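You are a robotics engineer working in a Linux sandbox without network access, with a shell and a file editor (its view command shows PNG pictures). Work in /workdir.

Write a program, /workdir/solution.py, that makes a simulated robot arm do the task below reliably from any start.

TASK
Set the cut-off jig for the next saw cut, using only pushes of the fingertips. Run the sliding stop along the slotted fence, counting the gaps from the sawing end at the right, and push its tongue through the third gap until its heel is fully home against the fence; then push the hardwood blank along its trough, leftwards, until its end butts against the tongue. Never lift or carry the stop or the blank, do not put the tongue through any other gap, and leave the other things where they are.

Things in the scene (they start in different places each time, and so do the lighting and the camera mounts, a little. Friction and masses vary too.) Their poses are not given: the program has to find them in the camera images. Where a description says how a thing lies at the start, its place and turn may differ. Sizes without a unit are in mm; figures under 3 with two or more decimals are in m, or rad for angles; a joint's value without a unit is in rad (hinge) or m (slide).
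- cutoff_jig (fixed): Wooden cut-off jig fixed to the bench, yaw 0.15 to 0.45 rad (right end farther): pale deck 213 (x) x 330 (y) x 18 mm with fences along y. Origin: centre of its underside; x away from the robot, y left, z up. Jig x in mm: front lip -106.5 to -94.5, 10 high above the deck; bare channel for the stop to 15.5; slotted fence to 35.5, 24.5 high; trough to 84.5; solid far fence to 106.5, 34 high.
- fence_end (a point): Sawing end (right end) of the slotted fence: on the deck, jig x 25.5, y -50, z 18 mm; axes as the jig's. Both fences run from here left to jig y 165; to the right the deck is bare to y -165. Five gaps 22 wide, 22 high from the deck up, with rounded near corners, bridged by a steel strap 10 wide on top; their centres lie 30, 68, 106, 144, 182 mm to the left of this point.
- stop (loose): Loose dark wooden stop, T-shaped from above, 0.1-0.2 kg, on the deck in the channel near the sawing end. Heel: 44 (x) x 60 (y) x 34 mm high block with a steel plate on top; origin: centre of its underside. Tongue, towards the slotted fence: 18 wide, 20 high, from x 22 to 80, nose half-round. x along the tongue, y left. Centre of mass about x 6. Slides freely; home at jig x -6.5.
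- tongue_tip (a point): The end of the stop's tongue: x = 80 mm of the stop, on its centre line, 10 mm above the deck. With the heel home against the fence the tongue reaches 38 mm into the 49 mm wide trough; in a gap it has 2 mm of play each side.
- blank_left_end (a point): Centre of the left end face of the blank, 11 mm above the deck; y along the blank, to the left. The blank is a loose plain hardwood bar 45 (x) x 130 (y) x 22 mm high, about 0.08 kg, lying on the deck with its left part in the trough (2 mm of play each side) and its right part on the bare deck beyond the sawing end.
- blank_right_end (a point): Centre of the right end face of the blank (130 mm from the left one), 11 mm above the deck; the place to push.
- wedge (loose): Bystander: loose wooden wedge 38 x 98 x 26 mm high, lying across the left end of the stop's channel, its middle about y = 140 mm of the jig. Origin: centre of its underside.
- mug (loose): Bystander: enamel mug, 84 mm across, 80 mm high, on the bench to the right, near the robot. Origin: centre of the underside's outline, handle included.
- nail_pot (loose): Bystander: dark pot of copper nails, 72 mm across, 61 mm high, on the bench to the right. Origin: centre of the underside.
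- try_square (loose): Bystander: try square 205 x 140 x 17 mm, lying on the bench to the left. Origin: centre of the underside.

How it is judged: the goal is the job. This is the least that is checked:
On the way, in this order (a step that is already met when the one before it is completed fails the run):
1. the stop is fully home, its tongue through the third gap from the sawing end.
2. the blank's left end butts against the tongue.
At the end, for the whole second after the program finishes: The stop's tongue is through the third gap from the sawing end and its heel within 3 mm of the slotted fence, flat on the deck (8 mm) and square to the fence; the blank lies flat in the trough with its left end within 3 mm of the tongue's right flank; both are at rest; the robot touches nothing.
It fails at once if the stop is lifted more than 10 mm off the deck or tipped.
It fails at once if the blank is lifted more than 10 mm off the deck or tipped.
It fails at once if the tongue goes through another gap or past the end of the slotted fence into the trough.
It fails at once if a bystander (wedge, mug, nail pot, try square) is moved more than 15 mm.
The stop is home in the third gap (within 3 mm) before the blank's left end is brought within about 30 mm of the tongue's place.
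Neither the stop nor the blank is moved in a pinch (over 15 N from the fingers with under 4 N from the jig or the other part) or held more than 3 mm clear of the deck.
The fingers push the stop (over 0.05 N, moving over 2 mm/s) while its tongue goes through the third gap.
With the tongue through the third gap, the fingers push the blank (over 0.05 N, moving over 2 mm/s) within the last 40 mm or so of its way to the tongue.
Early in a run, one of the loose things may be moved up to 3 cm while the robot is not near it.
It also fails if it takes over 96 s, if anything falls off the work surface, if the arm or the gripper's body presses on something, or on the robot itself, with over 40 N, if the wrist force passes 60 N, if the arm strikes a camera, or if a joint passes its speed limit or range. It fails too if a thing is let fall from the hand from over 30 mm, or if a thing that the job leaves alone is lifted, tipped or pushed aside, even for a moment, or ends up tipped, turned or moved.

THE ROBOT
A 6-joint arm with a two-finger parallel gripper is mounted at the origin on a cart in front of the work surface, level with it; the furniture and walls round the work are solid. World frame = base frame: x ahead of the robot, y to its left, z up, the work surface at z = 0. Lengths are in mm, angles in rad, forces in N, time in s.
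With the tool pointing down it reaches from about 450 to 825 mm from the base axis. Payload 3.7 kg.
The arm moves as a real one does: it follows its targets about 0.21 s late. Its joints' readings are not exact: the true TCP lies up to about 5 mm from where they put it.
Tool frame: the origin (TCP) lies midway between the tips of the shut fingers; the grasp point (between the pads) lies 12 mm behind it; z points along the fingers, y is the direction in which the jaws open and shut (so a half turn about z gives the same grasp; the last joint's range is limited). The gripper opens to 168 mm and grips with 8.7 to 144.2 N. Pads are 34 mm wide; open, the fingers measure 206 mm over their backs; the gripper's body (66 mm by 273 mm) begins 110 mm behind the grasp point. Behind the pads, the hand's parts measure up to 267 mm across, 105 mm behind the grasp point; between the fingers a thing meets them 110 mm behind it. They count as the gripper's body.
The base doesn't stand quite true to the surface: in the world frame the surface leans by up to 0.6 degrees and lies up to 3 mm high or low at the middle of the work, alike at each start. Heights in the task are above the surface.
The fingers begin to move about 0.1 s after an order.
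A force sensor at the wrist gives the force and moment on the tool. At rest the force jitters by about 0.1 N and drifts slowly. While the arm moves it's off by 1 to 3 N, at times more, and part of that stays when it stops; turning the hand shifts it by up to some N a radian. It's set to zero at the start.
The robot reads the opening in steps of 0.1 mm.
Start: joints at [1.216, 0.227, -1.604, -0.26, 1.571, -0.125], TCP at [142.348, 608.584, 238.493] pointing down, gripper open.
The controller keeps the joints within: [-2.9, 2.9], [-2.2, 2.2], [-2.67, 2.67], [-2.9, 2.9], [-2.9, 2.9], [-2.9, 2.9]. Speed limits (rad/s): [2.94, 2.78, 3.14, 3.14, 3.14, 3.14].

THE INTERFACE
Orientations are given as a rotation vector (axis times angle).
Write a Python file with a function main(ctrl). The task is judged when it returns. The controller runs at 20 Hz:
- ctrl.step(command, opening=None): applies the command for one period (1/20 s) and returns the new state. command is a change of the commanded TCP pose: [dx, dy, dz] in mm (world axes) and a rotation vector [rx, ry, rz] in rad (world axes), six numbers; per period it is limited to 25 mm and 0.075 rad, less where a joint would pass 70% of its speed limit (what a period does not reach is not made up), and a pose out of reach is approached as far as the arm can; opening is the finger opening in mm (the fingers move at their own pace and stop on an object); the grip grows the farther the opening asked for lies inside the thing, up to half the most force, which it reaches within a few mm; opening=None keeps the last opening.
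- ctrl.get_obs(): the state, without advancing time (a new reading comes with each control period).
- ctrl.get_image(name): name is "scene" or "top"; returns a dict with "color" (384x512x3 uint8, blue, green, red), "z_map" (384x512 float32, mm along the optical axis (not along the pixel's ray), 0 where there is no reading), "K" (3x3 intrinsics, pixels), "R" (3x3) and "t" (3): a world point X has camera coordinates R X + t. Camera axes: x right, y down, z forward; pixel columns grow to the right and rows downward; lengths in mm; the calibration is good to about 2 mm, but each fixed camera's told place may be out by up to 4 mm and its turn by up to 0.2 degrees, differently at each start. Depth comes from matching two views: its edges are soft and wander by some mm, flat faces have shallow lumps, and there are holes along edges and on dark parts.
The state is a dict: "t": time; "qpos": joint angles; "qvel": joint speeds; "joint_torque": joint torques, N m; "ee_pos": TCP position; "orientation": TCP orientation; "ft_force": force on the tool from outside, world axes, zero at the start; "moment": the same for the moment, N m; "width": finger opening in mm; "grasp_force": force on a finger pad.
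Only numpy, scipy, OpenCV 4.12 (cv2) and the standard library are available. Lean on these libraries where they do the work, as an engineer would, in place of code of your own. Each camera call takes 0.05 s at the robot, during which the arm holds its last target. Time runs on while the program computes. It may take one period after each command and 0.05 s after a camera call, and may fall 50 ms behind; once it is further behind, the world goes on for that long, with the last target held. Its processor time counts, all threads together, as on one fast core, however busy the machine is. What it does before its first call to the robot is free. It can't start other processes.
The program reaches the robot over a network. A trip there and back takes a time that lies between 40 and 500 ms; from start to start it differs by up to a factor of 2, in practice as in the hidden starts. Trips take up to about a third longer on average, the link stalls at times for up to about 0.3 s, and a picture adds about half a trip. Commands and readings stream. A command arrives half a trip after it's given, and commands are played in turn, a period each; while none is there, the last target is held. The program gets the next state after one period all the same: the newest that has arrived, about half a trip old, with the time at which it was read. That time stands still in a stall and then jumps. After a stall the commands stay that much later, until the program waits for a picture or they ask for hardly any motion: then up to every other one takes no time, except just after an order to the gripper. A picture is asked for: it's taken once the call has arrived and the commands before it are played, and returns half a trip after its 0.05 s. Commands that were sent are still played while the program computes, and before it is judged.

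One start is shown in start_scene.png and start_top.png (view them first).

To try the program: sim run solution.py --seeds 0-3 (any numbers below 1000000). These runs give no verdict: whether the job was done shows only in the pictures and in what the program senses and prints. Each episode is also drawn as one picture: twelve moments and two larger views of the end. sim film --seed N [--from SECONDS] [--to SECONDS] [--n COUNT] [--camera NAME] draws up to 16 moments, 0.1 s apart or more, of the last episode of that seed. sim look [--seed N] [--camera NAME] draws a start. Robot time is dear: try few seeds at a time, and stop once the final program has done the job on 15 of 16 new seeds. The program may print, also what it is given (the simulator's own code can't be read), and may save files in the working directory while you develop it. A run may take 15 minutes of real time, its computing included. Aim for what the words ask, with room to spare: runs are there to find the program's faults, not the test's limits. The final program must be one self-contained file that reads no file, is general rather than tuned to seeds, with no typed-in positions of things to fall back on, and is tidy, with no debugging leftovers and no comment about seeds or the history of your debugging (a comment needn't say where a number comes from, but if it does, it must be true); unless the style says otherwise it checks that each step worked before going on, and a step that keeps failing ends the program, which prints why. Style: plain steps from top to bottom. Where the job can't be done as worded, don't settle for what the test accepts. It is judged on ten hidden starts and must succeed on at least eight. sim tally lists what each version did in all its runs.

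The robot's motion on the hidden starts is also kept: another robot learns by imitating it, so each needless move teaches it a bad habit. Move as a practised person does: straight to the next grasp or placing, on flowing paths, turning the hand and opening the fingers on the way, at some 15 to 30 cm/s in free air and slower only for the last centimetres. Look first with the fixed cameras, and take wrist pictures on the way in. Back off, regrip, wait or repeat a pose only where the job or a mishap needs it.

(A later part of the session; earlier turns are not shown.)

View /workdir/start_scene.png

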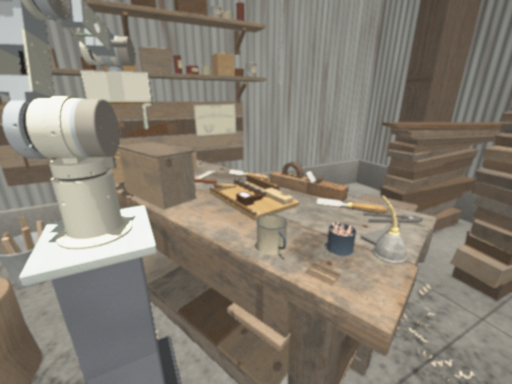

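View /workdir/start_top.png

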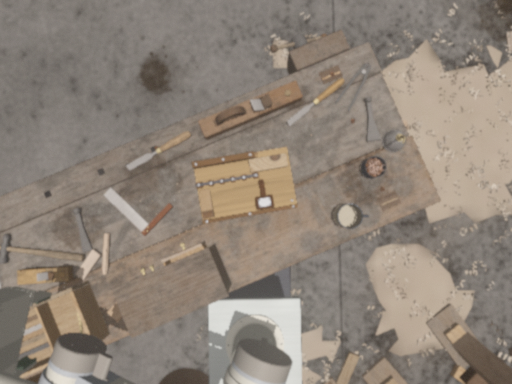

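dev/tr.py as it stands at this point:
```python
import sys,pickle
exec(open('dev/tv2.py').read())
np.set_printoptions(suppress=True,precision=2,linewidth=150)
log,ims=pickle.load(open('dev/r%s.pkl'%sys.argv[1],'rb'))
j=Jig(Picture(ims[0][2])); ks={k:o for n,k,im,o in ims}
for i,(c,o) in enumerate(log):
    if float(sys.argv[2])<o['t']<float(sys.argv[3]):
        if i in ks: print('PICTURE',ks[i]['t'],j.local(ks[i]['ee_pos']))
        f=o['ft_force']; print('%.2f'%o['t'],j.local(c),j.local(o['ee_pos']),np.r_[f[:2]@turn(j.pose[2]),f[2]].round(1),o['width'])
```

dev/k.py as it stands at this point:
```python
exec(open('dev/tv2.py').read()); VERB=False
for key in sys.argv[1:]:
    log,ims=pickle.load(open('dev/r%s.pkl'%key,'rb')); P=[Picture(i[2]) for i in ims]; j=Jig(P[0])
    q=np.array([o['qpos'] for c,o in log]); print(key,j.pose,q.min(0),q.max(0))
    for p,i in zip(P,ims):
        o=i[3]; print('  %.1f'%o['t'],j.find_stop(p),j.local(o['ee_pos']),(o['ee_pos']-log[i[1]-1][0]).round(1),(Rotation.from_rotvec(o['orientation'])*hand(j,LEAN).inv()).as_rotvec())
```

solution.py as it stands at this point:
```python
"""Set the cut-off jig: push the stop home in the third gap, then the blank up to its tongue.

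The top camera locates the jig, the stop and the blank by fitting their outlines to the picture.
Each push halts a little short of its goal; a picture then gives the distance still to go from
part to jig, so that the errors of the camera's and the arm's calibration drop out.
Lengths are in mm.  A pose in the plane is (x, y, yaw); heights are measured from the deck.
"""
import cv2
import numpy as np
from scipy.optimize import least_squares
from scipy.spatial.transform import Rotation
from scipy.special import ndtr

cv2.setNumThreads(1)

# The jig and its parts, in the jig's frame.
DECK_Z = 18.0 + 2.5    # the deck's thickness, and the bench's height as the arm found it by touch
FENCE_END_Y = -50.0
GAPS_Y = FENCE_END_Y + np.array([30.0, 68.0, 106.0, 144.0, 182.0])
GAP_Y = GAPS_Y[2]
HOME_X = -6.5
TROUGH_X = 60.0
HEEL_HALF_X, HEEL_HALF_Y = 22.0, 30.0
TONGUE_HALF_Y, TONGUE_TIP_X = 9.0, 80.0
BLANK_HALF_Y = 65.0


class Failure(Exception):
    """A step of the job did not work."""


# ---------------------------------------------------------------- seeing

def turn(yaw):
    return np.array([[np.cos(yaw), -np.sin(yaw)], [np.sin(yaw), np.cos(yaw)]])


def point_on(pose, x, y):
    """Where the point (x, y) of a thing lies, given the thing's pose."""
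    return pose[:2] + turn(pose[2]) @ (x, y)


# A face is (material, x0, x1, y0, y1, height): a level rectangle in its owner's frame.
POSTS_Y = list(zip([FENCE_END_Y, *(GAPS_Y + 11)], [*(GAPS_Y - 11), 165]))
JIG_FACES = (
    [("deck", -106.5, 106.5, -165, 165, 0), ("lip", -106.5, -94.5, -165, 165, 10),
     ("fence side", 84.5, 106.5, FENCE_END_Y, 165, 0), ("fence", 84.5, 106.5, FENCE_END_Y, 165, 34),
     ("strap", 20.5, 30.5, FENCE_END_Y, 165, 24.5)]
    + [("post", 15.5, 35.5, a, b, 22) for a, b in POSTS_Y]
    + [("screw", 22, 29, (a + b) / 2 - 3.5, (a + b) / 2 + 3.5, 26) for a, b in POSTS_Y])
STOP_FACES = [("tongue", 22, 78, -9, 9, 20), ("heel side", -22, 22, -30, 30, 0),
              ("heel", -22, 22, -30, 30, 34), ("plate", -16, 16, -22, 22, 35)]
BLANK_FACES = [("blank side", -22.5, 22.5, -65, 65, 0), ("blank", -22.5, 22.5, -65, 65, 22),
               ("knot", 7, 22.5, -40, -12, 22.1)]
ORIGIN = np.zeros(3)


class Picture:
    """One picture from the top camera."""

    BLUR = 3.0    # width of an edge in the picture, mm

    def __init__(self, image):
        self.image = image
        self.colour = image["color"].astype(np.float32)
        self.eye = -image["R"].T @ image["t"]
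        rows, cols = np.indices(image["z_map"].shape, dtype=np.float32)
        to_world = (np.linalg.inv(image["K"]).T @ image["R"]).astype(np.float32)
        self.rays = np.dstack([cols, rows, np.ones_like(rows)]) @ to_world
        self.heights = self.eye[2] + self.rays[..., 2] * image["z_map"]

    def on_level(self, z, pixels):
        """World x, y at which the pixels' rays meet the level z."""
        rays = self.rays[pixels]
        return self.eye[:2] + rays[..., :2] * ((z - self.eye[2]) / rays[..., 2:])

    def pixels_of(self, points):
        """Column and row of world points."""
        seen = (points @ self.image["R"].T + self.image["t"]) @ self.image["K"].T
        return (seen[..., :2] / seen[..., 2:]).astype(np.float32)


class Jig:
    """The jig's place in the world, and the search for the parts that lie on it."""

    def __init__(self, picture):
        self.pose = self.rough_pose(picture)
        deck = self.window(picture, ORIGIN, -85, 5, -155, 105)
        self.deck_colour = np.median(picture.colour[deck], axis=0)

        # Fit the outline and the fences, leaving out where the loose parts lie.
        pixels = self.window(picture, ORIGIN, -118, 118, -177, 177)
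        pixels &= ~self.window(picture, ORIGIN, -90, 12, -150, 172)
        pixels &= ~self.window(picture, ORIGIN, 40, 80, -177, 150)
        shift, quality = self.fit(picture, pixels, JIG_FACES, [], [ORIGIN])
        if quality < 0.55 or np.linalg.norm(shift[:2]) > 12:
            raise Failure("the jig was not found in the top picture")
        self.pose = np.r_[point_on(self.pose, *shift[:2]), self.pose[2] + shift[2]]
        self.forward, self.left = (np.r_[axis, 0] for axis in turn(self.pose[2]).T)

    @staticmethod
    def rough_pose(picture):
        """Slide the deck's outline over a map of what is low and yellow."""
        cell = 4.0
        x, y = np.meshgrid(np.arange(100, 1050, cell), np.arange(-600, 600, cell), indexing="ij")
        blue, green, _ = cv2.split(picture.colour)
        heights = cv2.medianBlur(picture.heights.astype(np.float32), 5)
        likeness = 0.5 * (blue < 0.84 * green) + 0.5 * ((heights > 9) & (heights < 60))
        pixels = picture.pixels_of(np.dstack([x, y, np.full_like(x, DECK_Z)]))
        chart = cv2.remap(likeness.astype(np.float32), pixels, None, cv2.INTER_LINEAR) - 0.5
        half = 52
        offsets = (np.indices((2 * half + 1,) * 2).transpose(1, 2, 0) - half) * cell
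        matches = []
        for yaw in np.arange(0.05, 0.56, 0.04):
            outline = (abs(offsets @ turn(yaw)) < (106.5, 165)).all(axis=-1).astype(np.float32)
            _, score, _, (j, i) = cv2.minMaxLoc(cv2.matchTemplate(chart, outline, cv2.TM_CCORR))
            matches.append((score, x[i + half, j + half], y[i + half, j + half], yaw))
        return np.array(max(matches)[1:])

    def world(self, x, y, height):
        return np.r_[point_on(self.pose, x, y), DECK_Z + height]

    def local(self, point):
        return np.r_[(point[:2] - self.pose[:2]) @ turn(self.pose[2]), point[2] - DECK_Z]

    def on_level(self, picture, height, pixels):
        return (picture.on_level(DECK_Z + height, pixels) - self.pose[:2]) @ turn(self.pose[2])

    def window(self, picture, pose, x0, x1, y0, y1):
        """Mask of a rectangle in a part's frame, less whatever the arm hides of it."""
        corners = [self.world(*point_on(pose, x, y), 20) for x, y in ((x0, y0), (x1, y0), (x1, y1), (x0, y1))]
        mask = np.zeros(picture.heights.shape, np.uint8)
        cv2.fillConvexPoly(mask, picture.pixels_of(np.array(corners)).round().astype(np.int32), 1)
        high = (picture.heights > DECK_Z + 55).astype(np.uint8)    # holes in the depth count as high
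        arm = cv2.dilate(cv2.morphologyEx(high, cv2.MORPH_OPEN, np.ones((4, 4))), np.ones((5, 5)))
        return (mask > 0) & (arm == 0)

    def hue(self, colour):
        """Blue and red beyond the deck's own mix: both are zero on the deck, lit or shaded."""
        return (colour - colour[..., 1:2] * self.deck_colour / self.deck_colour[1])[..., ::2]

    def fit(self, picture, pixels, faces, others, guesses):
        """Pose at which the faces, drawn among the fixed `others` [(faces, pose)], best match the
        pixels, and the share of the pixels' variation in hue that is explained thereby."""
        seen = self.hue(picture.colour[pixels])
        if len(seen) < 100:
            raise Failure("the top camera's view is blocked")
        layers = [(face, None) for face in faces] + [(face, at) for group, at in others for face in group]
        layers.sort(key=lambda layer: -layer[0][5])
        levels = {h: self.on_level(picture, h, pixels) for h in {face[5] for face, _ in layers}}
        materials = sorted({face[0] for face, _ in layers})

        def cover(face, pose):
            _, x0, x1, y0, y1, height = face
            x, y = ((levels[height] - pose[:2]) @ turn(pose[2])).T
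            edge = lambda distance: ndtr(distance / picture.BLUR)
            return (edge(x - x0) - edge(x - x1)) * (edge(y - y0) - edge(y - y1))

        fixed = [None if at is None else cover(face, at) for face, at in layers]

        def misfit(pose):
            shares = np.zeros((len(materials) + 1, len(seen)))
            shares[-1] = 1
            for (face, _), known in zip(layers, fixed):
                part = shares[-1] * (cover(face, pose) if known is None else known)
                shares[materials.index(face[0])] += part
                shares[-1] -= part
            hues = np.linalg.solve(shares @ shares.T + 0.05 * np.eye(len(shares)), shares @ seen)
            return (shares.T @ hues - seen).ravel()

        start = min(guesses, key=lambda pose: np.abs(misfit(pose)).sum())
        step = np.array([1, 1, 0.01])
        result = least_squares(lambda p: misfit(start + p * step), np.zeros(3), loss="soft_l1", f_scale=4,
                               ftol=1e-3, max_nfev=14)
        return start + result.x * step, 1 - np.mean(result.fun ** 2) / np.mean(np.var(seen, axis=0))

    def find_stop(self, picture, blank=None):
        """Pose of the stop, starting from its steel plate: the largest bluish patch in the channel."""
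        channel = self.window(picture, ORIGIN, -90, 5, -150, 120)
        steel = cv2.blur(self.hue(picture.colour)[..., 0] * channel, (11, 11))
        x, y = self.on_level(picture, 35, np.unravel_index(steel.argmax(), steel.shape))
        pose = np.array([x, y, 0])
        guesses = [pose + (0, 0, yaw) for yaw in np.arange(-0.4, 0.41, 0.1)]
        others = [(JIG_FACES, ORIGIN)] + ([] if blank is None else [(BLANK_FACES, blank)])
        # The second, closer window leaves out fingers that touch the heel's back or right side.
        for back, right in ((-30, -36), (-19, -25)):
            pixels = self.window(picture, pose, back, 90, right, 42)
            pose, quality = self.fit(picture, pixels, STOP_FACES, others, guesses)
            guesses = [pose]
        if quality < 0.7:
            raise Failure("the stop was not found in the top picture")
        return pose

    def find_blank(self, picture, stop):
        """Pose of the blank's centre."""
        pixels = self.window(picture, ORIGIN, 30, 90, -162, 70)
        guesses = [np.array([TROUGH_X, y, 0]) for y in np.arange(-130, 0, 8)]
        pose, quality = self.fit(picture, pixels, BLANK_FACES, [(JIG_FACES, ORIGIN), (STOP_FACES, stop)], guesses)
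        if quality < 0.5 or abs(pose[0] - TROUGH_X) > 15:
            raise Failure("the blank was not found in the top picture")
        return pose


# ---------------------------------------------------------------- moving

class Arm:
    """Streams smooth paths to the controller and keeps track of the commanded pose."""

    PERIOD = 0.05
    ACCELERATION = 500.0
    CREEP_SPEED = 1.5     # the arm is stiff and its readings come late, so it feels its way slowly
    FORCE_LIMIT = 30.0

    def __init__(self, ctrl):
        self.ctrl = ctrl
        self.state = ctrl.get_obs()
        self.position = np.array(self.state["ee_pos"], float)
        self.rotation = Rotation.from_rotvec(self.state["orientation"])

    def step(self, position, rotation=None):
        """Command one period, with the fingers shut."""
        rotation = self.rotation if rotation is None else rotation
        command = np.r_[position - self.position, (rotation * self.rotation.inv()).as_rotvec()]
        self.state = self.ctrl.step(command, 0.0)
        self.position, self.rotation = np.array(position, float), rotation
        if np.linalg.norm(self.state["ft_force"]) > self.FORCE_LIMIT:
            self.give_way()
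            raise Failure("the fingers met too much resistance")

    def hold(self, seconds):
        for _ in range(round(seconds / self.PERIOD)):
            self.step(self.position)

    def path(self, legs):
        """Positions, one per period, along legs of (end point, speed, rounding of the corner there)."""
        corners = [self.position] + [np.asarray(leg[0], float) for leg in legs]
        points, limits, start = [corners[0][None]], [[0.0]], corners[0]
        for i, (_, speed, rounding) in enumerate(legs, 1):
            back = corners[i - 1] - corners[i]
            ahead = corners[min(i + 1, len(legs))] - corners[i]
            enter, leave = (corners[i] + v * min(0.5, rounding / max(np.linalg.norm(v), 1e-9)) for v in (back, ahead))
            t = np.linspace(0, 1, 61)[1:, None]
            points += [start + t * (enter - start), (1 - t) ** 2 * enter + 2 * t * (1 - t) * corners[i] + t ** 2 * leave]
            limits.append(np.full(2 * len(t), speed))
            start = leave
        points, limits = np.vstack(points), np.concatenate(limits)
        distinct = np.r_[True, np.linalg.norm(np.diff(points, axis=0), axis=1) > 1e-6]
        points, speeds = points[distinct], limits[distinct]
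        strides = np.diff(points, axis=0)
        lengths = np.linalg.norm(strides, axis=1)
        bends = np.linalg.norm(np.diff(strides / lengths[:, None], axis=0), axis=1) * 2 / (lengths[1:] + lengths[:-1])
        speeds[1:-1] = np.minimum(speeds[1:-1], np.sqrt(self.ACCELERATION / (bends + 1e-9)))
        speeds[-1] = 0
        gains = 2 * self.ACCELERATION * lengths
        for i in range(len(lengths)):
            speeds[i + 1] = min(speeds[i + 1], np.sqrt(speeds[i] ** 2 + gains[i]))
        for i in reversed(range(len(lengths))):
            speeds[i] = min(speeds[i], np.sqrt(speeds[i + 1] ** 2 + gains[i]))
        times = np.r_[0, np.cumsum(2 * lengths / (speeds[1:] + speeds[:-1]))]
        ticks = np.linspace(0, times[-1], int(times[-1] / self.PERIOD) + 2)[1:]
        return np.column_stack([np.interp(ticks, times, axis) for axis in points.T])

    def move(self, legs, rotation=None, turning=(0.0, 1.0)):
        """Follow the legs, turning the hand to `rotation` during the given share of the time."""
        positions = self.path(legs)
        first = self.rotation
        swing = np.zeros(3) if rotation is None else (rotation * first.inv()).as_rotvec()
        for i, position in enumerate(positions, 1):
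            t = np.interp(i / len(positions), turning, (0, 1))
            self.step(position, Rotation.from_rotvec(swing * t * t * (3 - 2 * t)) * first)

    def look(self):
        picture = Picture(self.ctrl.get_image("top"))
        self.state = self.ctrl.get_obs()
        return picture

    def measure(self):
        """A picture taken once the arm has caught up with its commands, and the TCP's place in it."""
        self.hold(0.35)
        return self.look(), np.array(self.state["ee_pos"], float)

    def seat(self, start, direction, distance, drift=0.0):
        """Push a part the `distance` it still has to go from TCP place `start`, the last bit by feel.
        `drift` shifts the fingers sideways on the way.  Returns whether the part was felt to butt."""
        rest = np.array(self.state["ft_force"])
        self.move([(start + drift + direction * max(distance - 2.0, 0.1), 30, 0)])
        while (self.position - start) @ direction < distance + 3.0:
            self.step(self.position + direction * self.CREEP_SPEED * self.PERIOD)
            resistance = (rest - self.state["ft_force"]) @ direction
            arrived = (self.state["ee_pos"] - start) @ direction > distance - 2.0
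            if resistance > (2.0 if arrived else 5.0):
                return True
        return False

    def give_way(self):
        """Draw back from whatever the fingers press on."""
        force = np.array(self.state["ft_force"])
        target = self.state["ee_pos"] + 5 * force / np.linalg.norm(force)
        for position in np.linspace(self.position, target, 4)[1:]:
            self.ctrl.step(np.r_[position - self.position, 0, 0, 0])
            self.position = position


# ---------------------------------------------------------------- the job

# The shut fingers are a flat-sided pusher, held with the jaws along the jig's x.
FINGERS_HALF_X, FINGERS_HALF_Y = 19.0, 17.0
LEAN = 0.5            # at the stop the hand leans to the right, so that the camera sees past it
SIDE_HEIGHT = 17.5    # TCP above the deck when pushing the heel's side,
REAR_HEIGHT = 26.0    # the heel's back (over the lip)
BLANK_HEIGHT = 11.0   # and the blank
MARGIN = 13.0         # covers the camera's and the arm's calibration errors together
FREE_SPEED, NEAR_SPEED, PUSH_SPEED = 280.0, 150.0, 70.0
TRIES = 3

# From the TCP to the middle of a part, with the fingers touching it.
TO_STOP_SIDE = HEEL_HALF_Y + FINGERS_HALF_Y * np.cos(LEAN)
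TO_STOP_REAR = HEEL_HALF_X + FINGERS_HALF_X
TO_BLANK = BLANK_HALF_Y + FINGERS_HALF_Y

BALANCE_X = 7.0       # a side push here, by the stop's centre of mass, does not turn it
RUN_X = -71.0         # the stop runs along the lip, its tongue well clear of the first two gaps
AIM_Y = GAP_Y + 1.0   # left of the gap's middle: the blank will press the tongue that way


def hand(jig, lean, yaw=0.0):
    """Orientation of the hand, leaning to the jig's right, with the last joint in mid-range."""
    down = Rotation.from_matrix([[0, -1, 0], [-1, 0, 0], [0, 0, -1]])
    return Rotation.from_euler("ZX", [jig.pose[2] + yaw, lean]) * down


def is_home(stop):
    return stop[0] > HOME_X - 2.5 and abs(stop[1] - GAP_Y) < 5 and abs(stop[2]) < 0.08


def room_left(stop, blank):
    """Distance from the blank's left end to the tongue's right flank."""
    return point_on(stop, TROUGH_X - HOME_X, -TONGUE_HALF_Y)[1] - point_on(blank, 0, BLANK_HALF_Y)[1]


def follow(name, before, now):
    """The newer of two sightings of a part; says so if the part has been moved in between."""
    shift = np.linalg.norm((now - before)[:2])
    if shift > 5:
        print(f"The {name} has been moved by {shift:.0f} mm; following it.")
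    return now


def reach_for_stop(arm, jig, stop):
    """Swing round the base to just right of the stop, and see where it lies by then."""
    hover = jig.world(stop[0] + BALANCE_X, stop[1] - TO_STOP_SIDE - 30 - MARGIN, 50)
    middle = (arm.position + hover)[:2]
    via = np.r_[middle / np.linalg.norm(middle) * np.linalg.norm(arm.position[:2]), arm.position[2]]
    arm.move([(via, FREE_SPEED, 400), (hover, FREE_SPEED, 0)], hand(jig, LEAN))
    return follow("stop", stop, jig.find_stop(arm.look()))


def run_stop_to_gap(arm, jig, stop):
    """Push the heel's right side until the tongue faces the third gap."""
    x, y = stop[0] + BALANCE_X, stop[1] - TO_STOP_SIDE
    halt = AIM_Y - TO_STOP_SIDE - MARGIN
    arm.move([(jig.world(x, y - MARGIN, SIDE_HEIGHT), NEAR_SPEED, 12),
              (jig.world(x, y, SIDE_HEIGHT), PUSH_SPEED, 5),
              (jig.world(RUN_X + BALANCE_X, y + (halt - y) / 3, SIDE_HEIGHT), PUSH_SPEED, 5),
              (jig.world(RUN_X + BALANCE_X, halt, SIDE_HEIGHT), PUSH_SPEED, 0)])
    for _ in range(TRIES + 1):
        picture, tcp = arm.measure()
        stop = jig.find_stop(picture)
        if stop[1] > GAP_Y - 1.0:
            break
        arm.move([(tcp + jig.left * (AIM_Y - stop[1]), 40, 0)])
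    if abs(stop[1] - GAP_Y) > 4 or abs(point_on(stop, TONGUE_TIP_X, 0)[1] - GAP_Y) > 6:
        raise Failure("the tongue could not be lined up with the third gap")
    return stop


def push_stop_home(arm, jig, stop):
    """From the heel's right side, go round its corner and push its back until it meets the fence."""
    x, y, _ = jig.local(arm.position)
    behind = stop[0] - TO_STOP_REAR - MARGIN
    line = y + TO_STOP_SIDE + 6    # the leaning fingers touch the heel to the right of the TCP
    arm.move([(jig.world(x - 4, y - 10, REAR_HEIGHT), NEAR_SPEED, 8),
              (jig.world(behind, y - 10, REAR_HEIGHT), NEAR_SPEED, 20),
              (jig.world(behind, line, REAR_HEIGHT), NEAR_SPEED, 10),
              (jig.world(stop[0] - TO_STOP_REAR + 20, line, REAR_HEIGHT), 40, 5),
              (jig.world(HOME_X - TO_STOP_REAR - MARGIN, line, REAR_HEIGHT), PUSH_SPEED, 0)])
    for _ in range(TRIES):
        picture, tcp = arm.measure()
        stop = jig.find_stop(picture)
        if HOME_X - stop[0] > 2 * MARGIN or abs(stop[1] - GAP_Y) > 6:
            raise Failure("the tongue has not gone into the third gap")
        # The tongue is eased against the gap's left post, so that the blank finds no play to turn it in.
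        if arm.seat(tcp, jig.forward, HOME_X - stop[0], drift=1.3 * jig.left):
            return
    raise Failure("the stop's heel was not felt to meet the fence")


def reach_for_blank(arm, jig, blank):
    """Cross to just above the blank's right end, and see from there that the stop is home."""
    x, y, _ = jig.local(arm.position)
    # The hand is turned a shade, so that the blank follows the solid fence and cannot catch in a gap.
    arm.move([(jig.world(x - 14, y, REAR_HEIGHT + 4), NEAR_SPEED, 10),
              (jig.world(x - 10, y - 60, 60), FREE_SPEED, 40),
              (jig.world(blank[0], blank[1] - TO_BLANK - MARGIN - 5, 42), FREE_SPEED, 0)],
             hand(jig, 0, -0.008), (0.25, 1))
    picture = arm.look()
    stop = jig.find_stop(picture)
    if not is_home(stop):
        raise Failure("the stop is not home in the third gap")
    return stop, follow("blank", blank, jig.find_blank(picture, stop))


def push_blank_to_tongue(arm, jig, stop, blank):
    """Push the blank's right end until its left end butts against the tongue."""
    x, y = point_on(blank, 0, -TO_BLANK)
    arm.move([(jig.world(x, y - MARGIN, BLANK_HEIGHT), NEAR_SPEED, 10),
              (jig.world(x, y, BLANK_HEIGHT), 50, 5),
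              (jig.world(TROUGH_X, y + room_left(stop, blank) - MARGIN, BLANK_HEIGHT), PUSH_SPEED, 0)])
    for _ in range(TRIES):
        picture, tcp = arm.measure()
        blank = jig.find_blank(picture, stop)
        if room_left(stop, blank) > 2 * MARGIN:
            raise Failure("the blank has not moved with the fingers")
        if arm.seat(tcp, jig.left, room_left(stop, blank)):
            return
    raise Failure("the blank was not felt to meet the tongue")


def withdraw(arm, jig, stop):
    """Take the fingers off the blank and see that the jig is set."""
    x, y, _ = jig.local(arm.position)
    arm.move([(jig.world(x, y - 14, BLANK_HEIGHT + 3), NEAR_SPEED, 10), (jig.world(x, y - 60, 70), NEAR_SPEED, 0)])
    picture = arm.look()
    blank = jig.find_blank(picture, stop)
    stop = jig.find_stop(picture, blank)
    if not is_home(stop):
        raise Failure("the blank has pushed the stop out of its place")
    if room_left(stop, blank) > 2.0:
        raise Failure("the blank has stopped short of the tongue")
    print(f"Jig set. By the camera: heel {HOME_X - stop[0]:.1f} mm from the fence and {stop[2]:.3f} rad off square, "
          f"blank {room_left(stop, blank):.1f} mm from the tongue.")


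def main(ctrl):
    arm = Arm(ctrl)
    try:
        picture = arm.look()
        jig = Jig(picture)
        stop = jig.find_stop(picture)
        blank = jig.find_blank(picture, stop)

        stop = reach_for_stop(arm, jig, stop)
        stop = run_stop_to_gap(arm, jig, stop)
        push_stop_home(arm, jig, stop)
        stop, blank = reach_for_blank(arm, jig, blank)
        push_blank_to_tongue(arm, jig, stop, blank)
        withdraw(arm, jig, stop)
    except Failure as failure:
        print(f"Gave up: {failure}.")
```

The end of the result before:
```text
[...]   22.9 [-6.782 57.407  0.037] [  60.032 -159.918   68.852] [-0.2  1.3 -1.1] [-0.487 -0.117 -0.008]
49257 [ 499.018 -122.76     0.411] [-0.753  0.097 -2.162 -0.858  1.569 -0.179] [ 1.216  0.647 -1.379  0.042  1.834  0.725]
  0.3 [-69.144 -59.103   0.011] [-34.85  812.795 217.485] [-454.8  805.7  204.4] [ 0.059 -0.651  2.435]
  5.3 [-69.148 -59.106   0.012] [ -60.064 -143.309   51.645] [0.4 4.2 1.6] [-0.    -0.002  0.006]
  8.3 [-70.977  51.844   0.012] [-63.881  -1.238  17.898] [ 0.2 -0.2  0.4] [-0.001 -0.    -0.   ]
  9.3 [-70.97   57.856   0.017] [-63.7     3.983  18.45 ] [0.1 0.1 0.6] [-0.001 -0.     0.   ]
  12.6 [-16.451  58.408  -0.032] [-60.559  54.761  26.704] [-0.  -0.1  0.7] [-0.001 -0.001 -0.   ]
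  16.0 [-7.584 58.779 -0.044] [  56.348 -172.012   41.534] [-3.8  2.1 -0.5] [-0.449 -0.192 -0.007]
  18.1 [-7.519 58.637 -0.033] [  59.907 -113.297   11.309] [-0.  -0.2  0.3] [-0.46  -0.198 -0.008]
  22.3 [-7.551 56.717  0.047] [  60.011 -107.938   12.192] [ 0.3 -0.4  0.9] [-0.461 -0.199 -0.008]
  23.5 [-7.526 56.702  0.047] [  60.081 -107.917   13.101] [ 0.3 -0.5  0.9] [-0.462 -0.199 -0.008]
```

```bash
cd /workdir; sed -i 's/^log,ims/VERB=False;log,ims/' dev/tr.py; python3 dev/tr.py 49257 10.5 14.8; echo; python3 dev/tr.py 49257 18 26 | awk 'NR%2==1 || /PICT/'; echo;  python3 dev/tr.py 30203 13 15.4
```

```text
10.55 [-121.82   52.91   26.  ] [-122.2     7.81   26.52] [-0.5 -0.6 -0.4] 0.438
10.57 [-118.98   54.32   26.  ] [-123.05   10.37   26.45] [-0.6 -0.2 -0.3] 0.438
10.64 [-115.85   54.82   26.  ] [-124.71   18.08   26.36] [-1.2 -0.2  0. ] 0.438
10.71 [-113.72   54.84   26.  ] [-125.29   26.59   26.47] [-1.6  0.6 -0.2] 0.438
10.74 [-111.76   54.84   26.  ] [-125.38   30.75   26.59] [-0.8  1.2  0. ] 0.438
10.80 [-109.79   54.84   26.  ] [-125.29   37.37   26.84] [-2.   1.8 -0.7] 0.438
10.85 [-107.83   54.84   26.  ] [-124.7    42.07   27.09] [-1.5  1.1 -0.1] 0.438
10.90 [-105.86   54.84   26.  ] [-123.49   45.78   27.3 ] [-1.6  0.9  0.1] 0.438
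10.93 [-103.9    54.84   26.  ] [-122.65   47.29   27.36] [-1.7  0.7 -0.2] 0.438
11.00 [-101.93   54.84   26.  ] [-119.49   50.68   27.27] [-1.1  0.7 -0.4] 0.438
11.05 [-99.97  54.84  26.  ] [-117.24   52.2    27.12] [-0.2 -0.4  1.1] 0.438
11.08 [-98.    54.84  26.  ] [-115.93   53.24   26.8 ] [-0.7  0.3  0.1] 0.438
11.15 [-96.04  54.84  26.  ] [-113.53   54.73   26.19] [-1.2  0.3 -0.1] 0.438
11.20 [-94.07  54.84  26.  ] [-111.55   55.14   25.99] [-0.8  0.8 -0.1] 0.438
11.25 [-92.11  54.84  26.  ] [-109.49   55.21   25.96] [-1.3 -0.1  0.2] 0.438
11.30 [-90.14  54.84  26.  ] [-107.44   55.16   26.01] [-0.8 -0.  -0.3] 0.438
11.35 [-88.18  54.84  26.  ] [-105.42   55.11   26.08] [-0.9  0.8 -0.5] 0.438
11.38 [-86.12  54.84  26.  ] [-104.1    55.08   26.13] [-1.3  1.  -0.1] 0.438
11.43 [-83.11  54.84  26.  ] [-102.07   55.05   26.21] [-0.8  0.5 -0.3] 0.438
11.50 [-79.67  54.84  26.  ] [-99.37  55.    26.32] [-0.6 -0.1 -0.4] 0.438
11.55 [-76.23  54.84  26.  ] [-97.35  54.98  26.38] [-1.1  0.1 -0.1] 0.438
11.60 [-72.79  54.84  26.  ] [-95.36  54.97  26.42] [-1.2  0.7 -0.6] 0.438
11.65 [-69.35  54.84  26.  ] [-93.37  54.97  26.45] [-0.9  0.3 -0.6] 0.438
11.70 [-65.92  54.84  26.  ] [-91.38  54.97  26.47] [-1.3  0.2 -0.5] 0.438
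11.75 [-62.92  54.84  26.  ] [-89.3   54.94  26.5 ] [-1.5  0.3 -0.3] 0.438
11.80 [-61.12  54.84  26.  ] [-86.92  54.88  26.56] [-1.7  0.  -0.1] 0.438
11.85 [-60.5   54.84  26.  ] [-84.18  54.79  26.63] [-1.7 -0.1 -0.4] 0.438
11.87 [-60.5   54.84  26.  ] [-83.2   54.78  26.64] [-1.2 -0.1 -0.9] 0.438
11.95 [-60.5   54.84  26.  ] [-77.96  54.77  26.64] [-1.   0.  -0.1] 0.438
11.98 [-60.5   54.84  26.  ] [-75.77  54.81  26.6 ] [-1.3  0.5  0.6] 0.438
12.04 [-60.5   54.84  26.  ] [-71.91  54.91  26.53] [-1.2 -0.5 -0.2] 0.438
12.10 [-60.5   54.84  26.  ] [-68.24  55.03  26.43] [-0.3  0.2 -0.1] 0.438
12.14 [-60.5   54.84  26.  ] [-65.99  55.16  26.33] [-0.  -0.1  0.3] 0.438
12.20 [-60.5   54.84  26.  ] [-63.66  55.35  26.18] [-0.2  0.4  0.4] 0.438
PICTURE 12.5917 [-60.56  54.76  26.7 ]
12.64 [-59.96  54.92  26.05] [-60.53  54.78  26.67] [-1.1 -0.   0. ] 0.438
12.68 [-58.63  55.13  26.17] [-60.5   54.8   26.64] [-1.   0.1  0.2] 0.438
12.72 [-57.24  55.34  26.29] [-60.48  54.82  26.61] [-1.1  0.1  0.1] 0.438
12.79 [-55.86  55.56  26.41] [-60.45  54.86  26.58] [-1.  -0.1  0.1] 0.438
12.84 [-54.48  55.77  26.54] [-60.43  54.89  26.56] [-1.   0.1  0.1] 0.438
12.89 [-53.15  55.98  26.66] [-60.38  54.92  26.56] [-1.3  0.2  0.1] 0.438
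12.93 [-52.61  56.06  26.7 ] [-60.24  54.94  26.58] [-1.5  0.2  0.1] 0.438
12.99 [-52.53  56.06  26.7 ] [-59.74  54.98  26.65] [-1.3  0.  -0.4] 0.438
13.03 [-52.46  56.06  26.7 ] [-59.11  55.05  26.73] [-1.2  0.2 -0.4] 0.438
13.08 [-52.38  56.06  26.7 ] [-58.11  55.2   26.82] [-1.  -0.2 -0.4] 0.438
13.13 [-52.31  56.06  26.7 ] [-56.96  55.42  26.89] [-0.9  0.  -0.2] 0.438
13.18 [-52.23  56.06  26.7 ] [-55.97  55.64  26.93] [-1.   0.5 -0.2] 0.438
13.24 [-52.16  56.06  26.7 ] [-54.51  55.99  26.97] [-0.6  0.3 -0.3] 0.438
13.29 [-52.08  56.06  26.7 ] [-53.7   56.21  26.98] [-0.5  0.3  0.1] 0.438
13.34 [-52.01  56.06  26.7 ] [-53.17  56.34  26.99] [-0.6  0.1 -0.1] 0.438
13.38 [-51.93  56.06  26.7 ] [-52.88  56.38  27.02] [-0.8  0.4 -0.2] 0.438
13.43 [-51.86  56.06  26.7 ] [-52.66  56.35  27.07] [-1.1  0.1 -0.3] 0.438
13.49 [-51.78  56.06  26.7 ] [-52.52  56.26  27.14] [-1.5  0.1 -0.3] 0.438
13.55 [-51.71  56.06  26.7 ] [-52.41  56.17  27.19] [-1.5 -0.1 -0.2] 0.438
13.59 [-51.63  56.06  26.7 ] [-52.34  56.14  27.21] [-1.6 -0.3 -0.4] 0.438
13.64 [-51.56  56.06  26.7 ] [-52.25  56.08  27.23] [-1.8 -0.4 -0.1] 0.438
13.68 [-51.48  56.06  26.7 ] [-52.19  56.05  27.23] [-2.1 -0.6 -0.2] 0.438
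13.74 [-51.41  56.06  26.7 ] [-52.11  56.03  27.22] [-2.6 -1.   0.1] 0.438
13.78 [-51.33  56.06  26.7 ] [-52.07  56.01  27.21] [-3.  -1.1  0.1] 0.438
13.84 [-51.91  56.06  26.84] [-52.    55.98  27.21] [-3.6 -1.6  0.3] 0.438
13.89 [-53.65  56.06  27.25] [-51.94  55.96  27.2 ] [-4.2 -1.9  0.6] 0.438
13.94 [-56.54  56.06  27.93] [-51.89  55.94  27.2 ] [-4.9 -2.2  0.5] 0.438
14.00 [-59.89  55.93  28.78] [-51.82  55.91  27.2 ] [-5.9 -2.5  1.1] 0.438
14.04 [-62.25  55.    29.82] [-51.79  55.88  27.2 ] [-6.1 -2.7  1.2] 0.438
14.08 [-63.85  53.15  31.15] [-51.77  55.85  27.19] [-6.1 -2.9  1.1] 0.438
14.15 [-64.7   50.12  32.92] [-51.77  55.84  27.19] [-6.  -2.9  1.1] 0.438
14.19 [-64.65  45.84  35.11] [-51.78  55.81  27.23] [-4.9 -2.   0.2] 0.438
14.23 [-64.29  40.49  37.79] [-51.94  55.75  27.43] [-0.8 -0.5 -0.4] 0.438
14.29 [-63.87  34.07  41.  ] [-53.17  56.25  27.82] [-0.1  0.2 -0.4] 0.438
14.32 [-63.37  26.59  44.74] [-54.1   56.51  28.08] [ 0.   1.2 -0.2] 0.438
14.40 [-62.43  18.02  48.67] [-58.06  55.87  29.58] [-1.   1.2 -0.7] 0.438
14.44 [-60.59   9.11  51.94] [-59.9   54.71  30.68] [-1.2  0.9 -0.2] 0.438
14.47 [-57.85   0.06  54.43] [-61.23  53.57  31.56] [-1.4  0.9 -0.5] 0.438
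14.53 [-54.16  -9.22  56.14] [-62.74  50.64  33.38] [-1.4  0.7 -1.1] 0.438
14.57 [-49.47 -18.78  57.06] [-63.17  47.83  34.98] [-1.  -0.  -0.7] 0.438
14.64 [-43.68 -28.69  57.13] [-63.32  42.68  37.71] [-0.6 -0.1 -0.7] 0.438
14.68 [-36.69 -39.04  56.32] [-63.31  39.66  39.19] [ 0.   0.4 -0.6] 0.438
14.75 [-28.96 -50.06  55.16] [-62.84  30.99  43.12] [-0.7  0.8  0.3] 0.438
14.78 [-21.14 -61.2   53.99] [-62.33  26.29  45.11] [-0.9  1.  -0.9] 0.438

PICTURE 18.1167 [  59.91 -113.3    11.31]
18.15 [  59.91 -112.51   11.31] [  59.92 -113.25   11.33] [-0.7  0.  -0.1] 0.438
18.15 [  59.91 -112.36   11.31] [  59.92 -113.25   11.33] [-0.7  0.  -0.1] 0.438
18.43 [  59.91 -112.21   11.31] [  60.07 -113.     11.46] [-0.7 -0.  -0.2] 0.438
18.52 [  59.91 -112.06   11.31] [  60.1 -113.    11.5] [-0.6 -0.1  0. ] 0.438
18.63 [  59.91 -111.91   11.31] [  60.1  -112.93   11.52] [-0.6 -0.  -0.1] 0.438
18.73 [  59.91 -111.76   11.31] [  60.03 -112.59   11.62] [-0.9  0.1 -0.1] 0.438
18.83 [  59.91 -111.61   11.31] [  60.06 -112.27   11.82] [-0.7  0.  -0.2] 0.438
18.93 [  59.91 -111.46   11.31] [  60.08 -112.04   11.9 ] [-0.8  0.1 -0.2] 0.438
19.03 [  59.91 -111.31   11.31] [  60.06 -111.83   11.87] [-0.9 -0.  -0. ] 0.438
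19.12 [  59.91 -111.16   11.31] [  60.05 -111.7    11.86] [-0.6 -0.1  0.1] 0.438
19.23 [  59.91 -111.01   11.31] [  60.03 -111.53   11.84] [-0.7  0.   0.2] 0.438
19.33 [  59.91 -110.86   11.31] [  60.03 -111.37   11.83] [-0.7  0.   0.3] 0.438
19.43 [  59.91 -110.71   11.31] [  60.02 -111.21   11.83] [-0.8 -0.1  0.2] 0.438
19.52 [  59.91 -110.56   11.31] [  60.02 -111.07   11.82] [-0.9 -0.1  0.2] 0.438
19.63 [  59.91 -110.41   11.31] [  60.02 -110.91   11.82] [-0.8 -0.1  0.2] 0.438
19.72 [  59.91 -110.26   11.31] [  60.02 -110.79   11.82] [-0.8  0.1  0.1] 0.438
19.82 [  59.91 -110.11   11.31] [  60.02 -110.64   11.82] [-0.7  0.  -0. ] 0.438
19.93 [  59.91 -109.96   11.31] [  60.02 -110.49   11.83] [-0.8 -0.3  0.1] 0.438
20.03 [  59.91 -109.81   11.31] [  60.01 -110.33   11.82] [-1.  -0.2 -0.1] 0.438
20.12 [  59.91 -109.66   11.31] [  60.   -110.19   11.82] [-1.  -0.3  0. ] 0.438
20.23 [  59.91 -109.51   11.31] [  60.   -110.03   11.82] [-1.  -0.3 -0. ] 0.438
20.33 [  59.91 -109.36   11.31] [  60.01 -109.87   11.82] [-0.9 -0.3 -0.2] 0.438
20.43 [  59.91 -109.21   11.31] [  60.01 -109.71   11.81] [-0.9 -0.5 -0.1] 0.438
20.52 [  59.91 -109.06   11.31] [  60.01 -109.57   11.81] [-1.1 -0.5 -0.1] 0.438
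20.62 [  59.91 -108.91   11.31] [  60.02 -109.44   11.82] [-1.1 -0.3 -0.1] 0.438
20.73 [  59.91 -108.76   11.31] [  60.02 -109.27   11.82] [-1.  -0.4 -0.2] 0.438
20.83 [  59.91 -108.61   11.31] [  60.02 -109.12   11.81] [-0.9 -0.4 -0.2] 0.438
20.92 [  59.91 -108.46   11.31] [  60.02 -109.     11.82] [-1.  -0.3 -0.2] 0.438
21.03 [  59.91 -108.31   11.31] [  60.02 -108.83   11.82] [-1.1 -0.5 -0.2] 0.438
21.13 [  59.91 -108.16   11.31] [  60.   -108.7    11.82] [-1.2 -0.6 -0.2] 0.438
21.23 [  59.91 -108.01   11.31] [  60.01 -108.55   11.83] [-1.1 -0.6 -0.3] 0.438
21.33 [  59.91 -107.86   11.31] [  60.01 -108.4    11.83] [-1.3 -0.6 -0.2] 0.438
21.43 [  59.91 -107.71   11.31] [  60.01 -108.26   11.83] [-1.3 -0.7 -0.1] 0.438
21.53 [  59.91 -107.56   11.31] [  60.02 -108.11   11.84] [-1.  -1.  -0.5] 0.438
21.62 [  59.91 -107.49   11.31] [  60.03 -108.06   11.89] [-1.4 -2.1 -0.5] 0.438
21.73 [  59.91 -107.49   11.31] [  60.04 -108.02   11.97] [-1.5 -3.3 -0.8] 0.438
21.82 [  59.91 -107.49   11.31] [  60.03 -107.99   12.04] [-1.3 -4.  -0.8] 0.438
21.93 [  59.91 -107.49   11.31] [  60.02 -107.95   12.12] [-1.1 -5.2 -0.6] 0.438
PICTURE 22.325 [  60.01 -107.94   12.19]
22.38 [  59.96 -107.66   11.75] [  60.01 -107.94   12.19] [-1.  -5.6 -0.5] 0.438
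22.47 [  60.01 -107.76   12.19] [  60.01 -107.93   12.19] [-1.1 -5.7 -0.6] 0.438
22.56 [  60.01 -107.61   12.19] [  60.01 -107.94   12.19] [-1.1 -5.7 -0.7] 0.438
22.68 [  60.01 -107.46   12.19] [  60.02 -107.95   12.23] [-1.3 -5.2 -0.7] 0.438
22.76 [  60.01 -107.31   12.19] [  60.04 -107.96   12.43] [-1.5 -4.2 -0.8] 0.438
22.87 [  60.01 -107.31   12.19] [  60.   -107.92   12.69] [-1.1 -5.2 -0.6] 0.438
22.98 [  60.01 -107.31   12.19] [  60.03 -107.91   12.9 ] [-1.5 -5.4 -0.7] 0.438
23.07 [  60.01 -107.31   12.19] [  60.05 -107.92   13.  ] [-1.9 -5.3 -0.8] 0.438
PICTURE 23.5083 [  60.08 -107.92   13.1 ]
23.62 [  60.08 -107.82   13.1 ] [  60.08 -107.91   13.1 ] [-2.4 -5.1 -1. ] 0.438
23.71 [  60.08 -107.67   13.1 ] [  60.08 -107.92   13.1 ] [-2.5 -5.1 -1. ] 0.438
23.81 [  60.08 -107.52   13.1 ] [  60.07 -107.91   13.1 ] [-2.3 -5.3 -1. ] 0.438

PICTURE 13.0583 [-60.55  59.98  26.74]
13.09 [-59.93  60.12  26.05] [-60.52  59.98  26.72] [-0.2  0.  -0.2] 0.438
13.13 [-58.56  60.33  26.18] [-60.5   59.99  26.69] [-0.4 -0.1  0.1] 0.438
13.20 [-57.14  60.55  26.3 ] [-60.46  60.01  26.65] [-0.5 -0.1  0.5] 0.438
13.25 [-55.73  60.77  26.43] [-60.44  60.02  26.63] [-0.6 -0.1  0.6] 0.438
13.30 [-54.31  60.98  26.56] [-60.42  60.04  26.61] [-0.5 -0.3  0.6] 0.438
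13.32 [-52.94  61.2   26.68] [-60.41  60.05  26.6 ] [-0.6 -0.2  0.6] 0.438
13.40 [-52.37  61.28  26.74] [-60.4   60.09  26.58] [-0.6 -0.3  0.4] 0.438
13.46 [-52.29  61.28  26.74] [-60.38  60.11  26.57] [-0.6 -0.4  0.5] 0.438
13.50 [-52.22  61.28  26.74] [-60.31  60.12  26.57] [-0.8 -0.2  0.5] 0.438
13.55 [-52.14  61.28  26.74] [-60.03  60.17  26.61] [-1.  -0.1  0.1] 0.438
13.61 [-52.07  61.28  26.74] [-59.32  60.26  26.71] [-0.8  0.  -0.4] 0.438
13.66 [-51.99  61.28  26.74] [-58.38  60.39  26.8 ] [-0.6 -0.2 -0.3] 0.438
13.70 [-51.92  61.28  26.74] [-57.45  60.55  26.86] [-0.6 -0.3 -0.1] 0.438
13.75 [-51.84  61.28  26.74] [-56.32  60.8   26.91] [-0.4 -0.2 -0.4] 0.438
13.81 [-51.77  61.28  26.74] [-55.13  61.1   26.93] [-0.7 -0.3 -0.2] 0.438
13.86 [-51.69  61.28  26.74] [-54.2   61.32  26.96] [-0.3 -0.3  0. ] 0.438
13.91 [-51.62  61.28  26.74] [-53.47  61.49  26.99] [-0.1 -0.3 -0. ] 0.438
13.95 [-51.54  61.28  26.74] [-53.04  61.57  27.02] [ 0.  -0.1 -0.2] 0.438
13.99 [-51.47  61.28  26.74] [-52.73  61.6   27.05] [ 0.  -0.1 -0.4] 0.438
14.04 [-51.39  61.28  26.74] [-52.46  61.58  27.11] [-0.  -0.1 -0.4] 0.438
14.11 [-51.32  61.28  26.74] [-52.19  61.51  27.21] [ 0.1  0.  -0.3] 0.438
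14.11 [-51.24  61.28  26.74] [-52.19  61.51  27.21] [ 0.1  0.  -0.3] 0.438
14.16 [-51.17  61.28  26.74] [-52.04  61.45  27.26] [-0.2 -0.1 -0.4] 0.438
14.22 [-51.09  61.28  26.74] [-51.92  61.39  27.27] [-0.7 -0.3 -0.5] 0.438
14.28 [-51.02  61.28  26.74] [-51.86  61.38  27.26] [-1.  -0.4 -0.3] 0.438
14.30 [-50.94  61.28  26.74] [-51.83  61.37  27.26] [-1.2 -0.6 -0.5] 0.438
14.40 [-50.87  61.28  26.74] [-51.72  61.33  27.24] [-2.1 -1.  -0.1] 0.438
14.46 [-50.79  61.28  26.74] [-51.65  61.31  27.23] [-2.7 -1.6  0.1] 0.438
14.51 [-51.4   61.28  26.88] [-51.59  61.28  27.23] [-3.4 -1.8  0.5] 0.438
14.55 [-53.22  61.28  27.3 ] [-51.55  61.26  27.22] [-3.9 -2.1  0.7] 0.438
14.59 [-56.25  61.28  28.01] [-51.52  61.23  27.21] [-4.2 -2.2  0.7] 0.438
14.64 [-59.61  61.11  28.88] [-51.49  61.2   27.2 ] [-4.6 -2.5  0.9] 0.438
14.70 [-61.93  60.06  29.96] [-51.46  61.17  27.18] [-5.1 -2.7  1.3] 0.438
14.73 [-63.47  58.04  31.37] [-51.44  61.14  27.17] [-5.2 -2.8  1.2] 0.438
14.78 [-64.21  54.73  33.24] [-51.41  61.11  27.16] [-5.4 -2.9  1.8] 0.438
14.84 [-64.05  50.17  35.56] [-51.37  61.07  27.16] [-5.7 -3.   2. ] 0.438
14.90 [-63.67  44.48  38.4 ] [-51.35  61.03  27.15] [-6.  -3.1  2.1] 0.438
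14.95 [-63.22  37.68  41.8 ] [-51.35  61.03  27.15] [-5.7 -2.9  2.1] 0.438
15.00 [-62.68  29.76  45.75] [-51.34  60.94  27.28] [-2.7 -2.3 -0.1] 0.438
15.05 [-61.49  20.74  49.67] [-51.76  61.16  27.61] [ 1.7 -0.4  0.3] 0.438
15.11 [-59.38  11.41  52.83] [-53.61  61.77  28.11] [ 0.6  0.8 -0.8] 0.438
15.14 [-56.32   1.87  55.17] [-55.1   61.89  28.58] [ 0.3  1.3 -0.7] 0.438
15.21 [-52.28  -7.96  56.68] [-58.28  60.77  30.02] [-0.3  0.9 -0.6] 0.438
15.26 [-47.16 -18.16  57.32] [-60.31  59.1   31.39] [-0.9  1.1 -0.4] 0.438
15.28 [-40.88 -28.8   57.03] [-61.19  58.03  32.12] [-0.8  1.7 -0.5] 0.438
15.36 [-33.48 -40.05  55.98] [-62.61  52.95  35.01] [-0.8  0.8 -0.3] 0.438
15.39 [-25.81 -51.66  54.85] [-62.7   49.73  36.73] [-1.1  0.2  0.1] 0.438
```

```bash
cd /workdir; python3 - <<'E'
s=open('solution.py').read()
a=s.index("    def seat("); b=s.index("    def give_way")
s=s[:a]+'''    def seat(self, direction, force, distance_in):
        """Push a part home, the last bit by feel, until it resists with `force`; returns whether it did.
        `distance_in(picture)` tells how far the part still has to go."""
        picture, start = self.measure()
        rest = np.array(self.state["ft_force"])
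        for _ in range(TRIES):
            distance = distance_in(picture)
            if distance > 2 * MARGIN:
                return False
            if distance > 2.5:
                self.move([(start + direction * (distance - 2.0), 30, 0)])
            while (self.position - start) @ direction < distance + 4.0:
                self.step(self.position + direction * self.CREEP_SPEED * self.PERIOD)
                resistance = (rest - self.state["ft_force"]) @ direction
                # Further from the goal than this, a small force is the sensor's error.
                arrived = (self.state["ee_pos"] - start) @ direction > distance - 2.0
                if resistance > (force if arrived else max(force, 5.0)):
                    return True
            picture, start = self.measure()
        return False

'''+s[b:]
s=s.replace("FORCE_LIMIT = 30.0","FORCE_LIMIT = 40.0")
s=s.replace('''MARGIN = 13.0         # covers the camera's and the arm's calibration errors together
''','').replace("TRIES = 3\n","")
s=s.replace('''BLANK_HALF_Y = 65.0
''','''BLANK_HALF_Y = 65.0

MARGIN = 13.0    # covers the camera's and the arm's calibration errors together
TRIES = 3
''')
s=s.replace('''NEAR_SPEED, PUSH_SPEED = 280.0, 150.0, 70.0
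''','''NEAR_SPEED, PUSH_SPEED = 280.0, 150.0, 70.0
HEEL_FORCE = 7.0      # firm enough to square the heel against the fence
BLANK_FORCE = 2.0     # light enough to leave the stop where it is
''')
a=s.index("    for _ in range(TRIES):\n        picture, tcp = arm.measure()\n        stop ="); b=s.index("\n\ndef reach_for_blank")
s=s[:a]+'''    if not arm.seat(jig.forward, HEEL_FORCE, lambda picture: HOME_X - jig.find_stop(picture)[0]):
        raise Failure("the stop's heel could not be pushed against the fence")
'''+s[b:]
a=s.index("    for _ in range(TRIES):\n        picture, tcp = arm.measure()\n        blank ="); b=s.index("\n\ndef withdraw")
s=s[:a]+'''    if not arm.seat(jig.left, BLANK_FORCE, lambda picture: room_left(stop, jig.find_blank(picture, stop))):
        raise Failure("the blank could not be pushed against the tongue")
'''+s[b:]
open('solution.py','w').write(s)
E
cat solution.py dev/log.py > dev/run.py; sim run dev/run.py --seeds 102,103,1;  python3 dev/k.py 30203 49257 14632 | cut -c1-70
```

```text
seed 102: ran (25.04 s, 0.25 s of it while the program computed)
  peaks (forces smoothed over 0.04 s; joint_speed as a share of its limit): {'wrist_N': 19.82, 'joint_speed': 0.2}
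  printed:
    Jig set. By the camera: heel -0.1 mm from the fence and -0.001 rad off square, blank -0.7 mm from the tongue.
    log 30203
seed 103: ran (24.13 s, 0.2 s of it while the program computed)
  peaks (forces smoothed over 0.04 s; joint_speed as a share of its limit): {'wrist_N': 10.94, 'joint_speed': 0.19}
  printed:
    Jig set. By the camera: heel 0.6 mm from the fence and 0.004 rad off square, blank -0.8 mm from the tongue.
    log 49257
seed 1: ran (24.42 s, 0.27 s of it while the program computed)
  peaks (forces smoothed over 0.04 s; joint_speed as a share of its limit): {'wrist_N': 22.6, 'joint_speed': 0.19}
  printed:
    Jig set. By the camera: heel 0.8 mm from the fence and 0.021 rad off square, blank -0.7 mm from the tongue.
    log 14632
seed 1 drawn, picture: /workdir/pics/film_24_1.png
seed 102 drawn, picture: /workdir/pics/film_24_102.png
seed 103 drawn, picture: /workdir/pics/film_24_103.png
3 run
30203 [ 460.157 -132.998    0.24 ] [-0.856 -0.022 -2.352 -0.931  1.568
  0.4 [-68.732 -41.66    0.012] [-132.541  795.706  217.488] [-414.4  
  5.5 [-68.708 -41.704   0.012] [ -60.486 -127.587   51.327] [0.7 2.2 
  8.3 [-70.942  46.957   0.009] [-63.958  -0.928  17.895] [0.  0.  0.4
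  9.6 [-70.877  57.564   0.007] [-63.827   9.194  18.382] [0.1 0.1 0.5
  13.1 [-16.676  58.564  -0.019] [-60.546  59.983  26.735] [-0.  -0.1 
  17.8 [-6.342 57.633  0.002] [  59.202 -180.99    41.935] [-3.   2.3 
  20.3 [-6.349 57.588  0.005] [  59.958 -111.311   11.374] [-0.  -0.1 
  23.5 [-6.37  57.575  0.027] [  60.041 -160.096   69.166] [-0.2  1.1 
49257 [ 499.018 -122.76     0.411] [-0.753  0.097 -2.162 -0.856  1.569
  0.3 [-69.144 -59.103   0.011] [-34.85  812.795 217.485] [-478.9  860
  5.3 [-69.148 -59.106   0.012] [ -60.064 -143.309   51.645] [0.4 4.2 
  8.3 [-70.977  51.844   0.012] [-63.881  -1.238  17.898] [ 0.2 -0.2  
  9.3 [-70.97   57.856   0.017] [-63.7     3.983  18.45 ] [0.1 0.1 0.6
  12.6 [-16.451  58.408  -0.032] [-60.559  54.761  26.704] [-0.  -0.1 
  17.0 [-7.082 57.945 -0.019] [  56.537 -172.32    41.803] [-3.6  1.8 
  19.2 [-6.985 57.883 -0.013] [  60.225 -112.605   11.645] [ 0.3 -0.2 
  22.7 [-7.127 57.107  0.029] [  60.493 -165.72    68.053] [-0.5  1.8 
14632 [548.718   9.44    0.437] [-0.535  0.139 -2.209 -0.817  1.569 -0
  0.3 [-69.784 -44.335   0.003] [-114.702  714.691  217.484] [-531.1  
  4.9 [-69.771 -44.322   0.003] [ -61.44  -129.219   51.635] [-0.1  3.
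  7.8 [-71.245  50.976   0.009] [-63.9    -1.098  17.919] [ 0.2 -0.1  
  8.9 [-71.376  57.113   0.018] [-63.678   4.967  18.488] [0.2 0.1 0.6
  12.3 [-22.517  57.439   0.002] [-60.448  55.782  26.737] [ 0.1 -0.  
  16.7 [-6.321 56.861  0.006] [  57.942 -192.818   42.619] [-2.1  1.3 
  19.3 [-6.097 57.436  0.001] [  59.979 -111.771   11.406] [ 0.1 -0.2 
  22.9 [-7.272 55.889  0.034] [  60.183 -164.697   68.749] [-0.4  1.3
```

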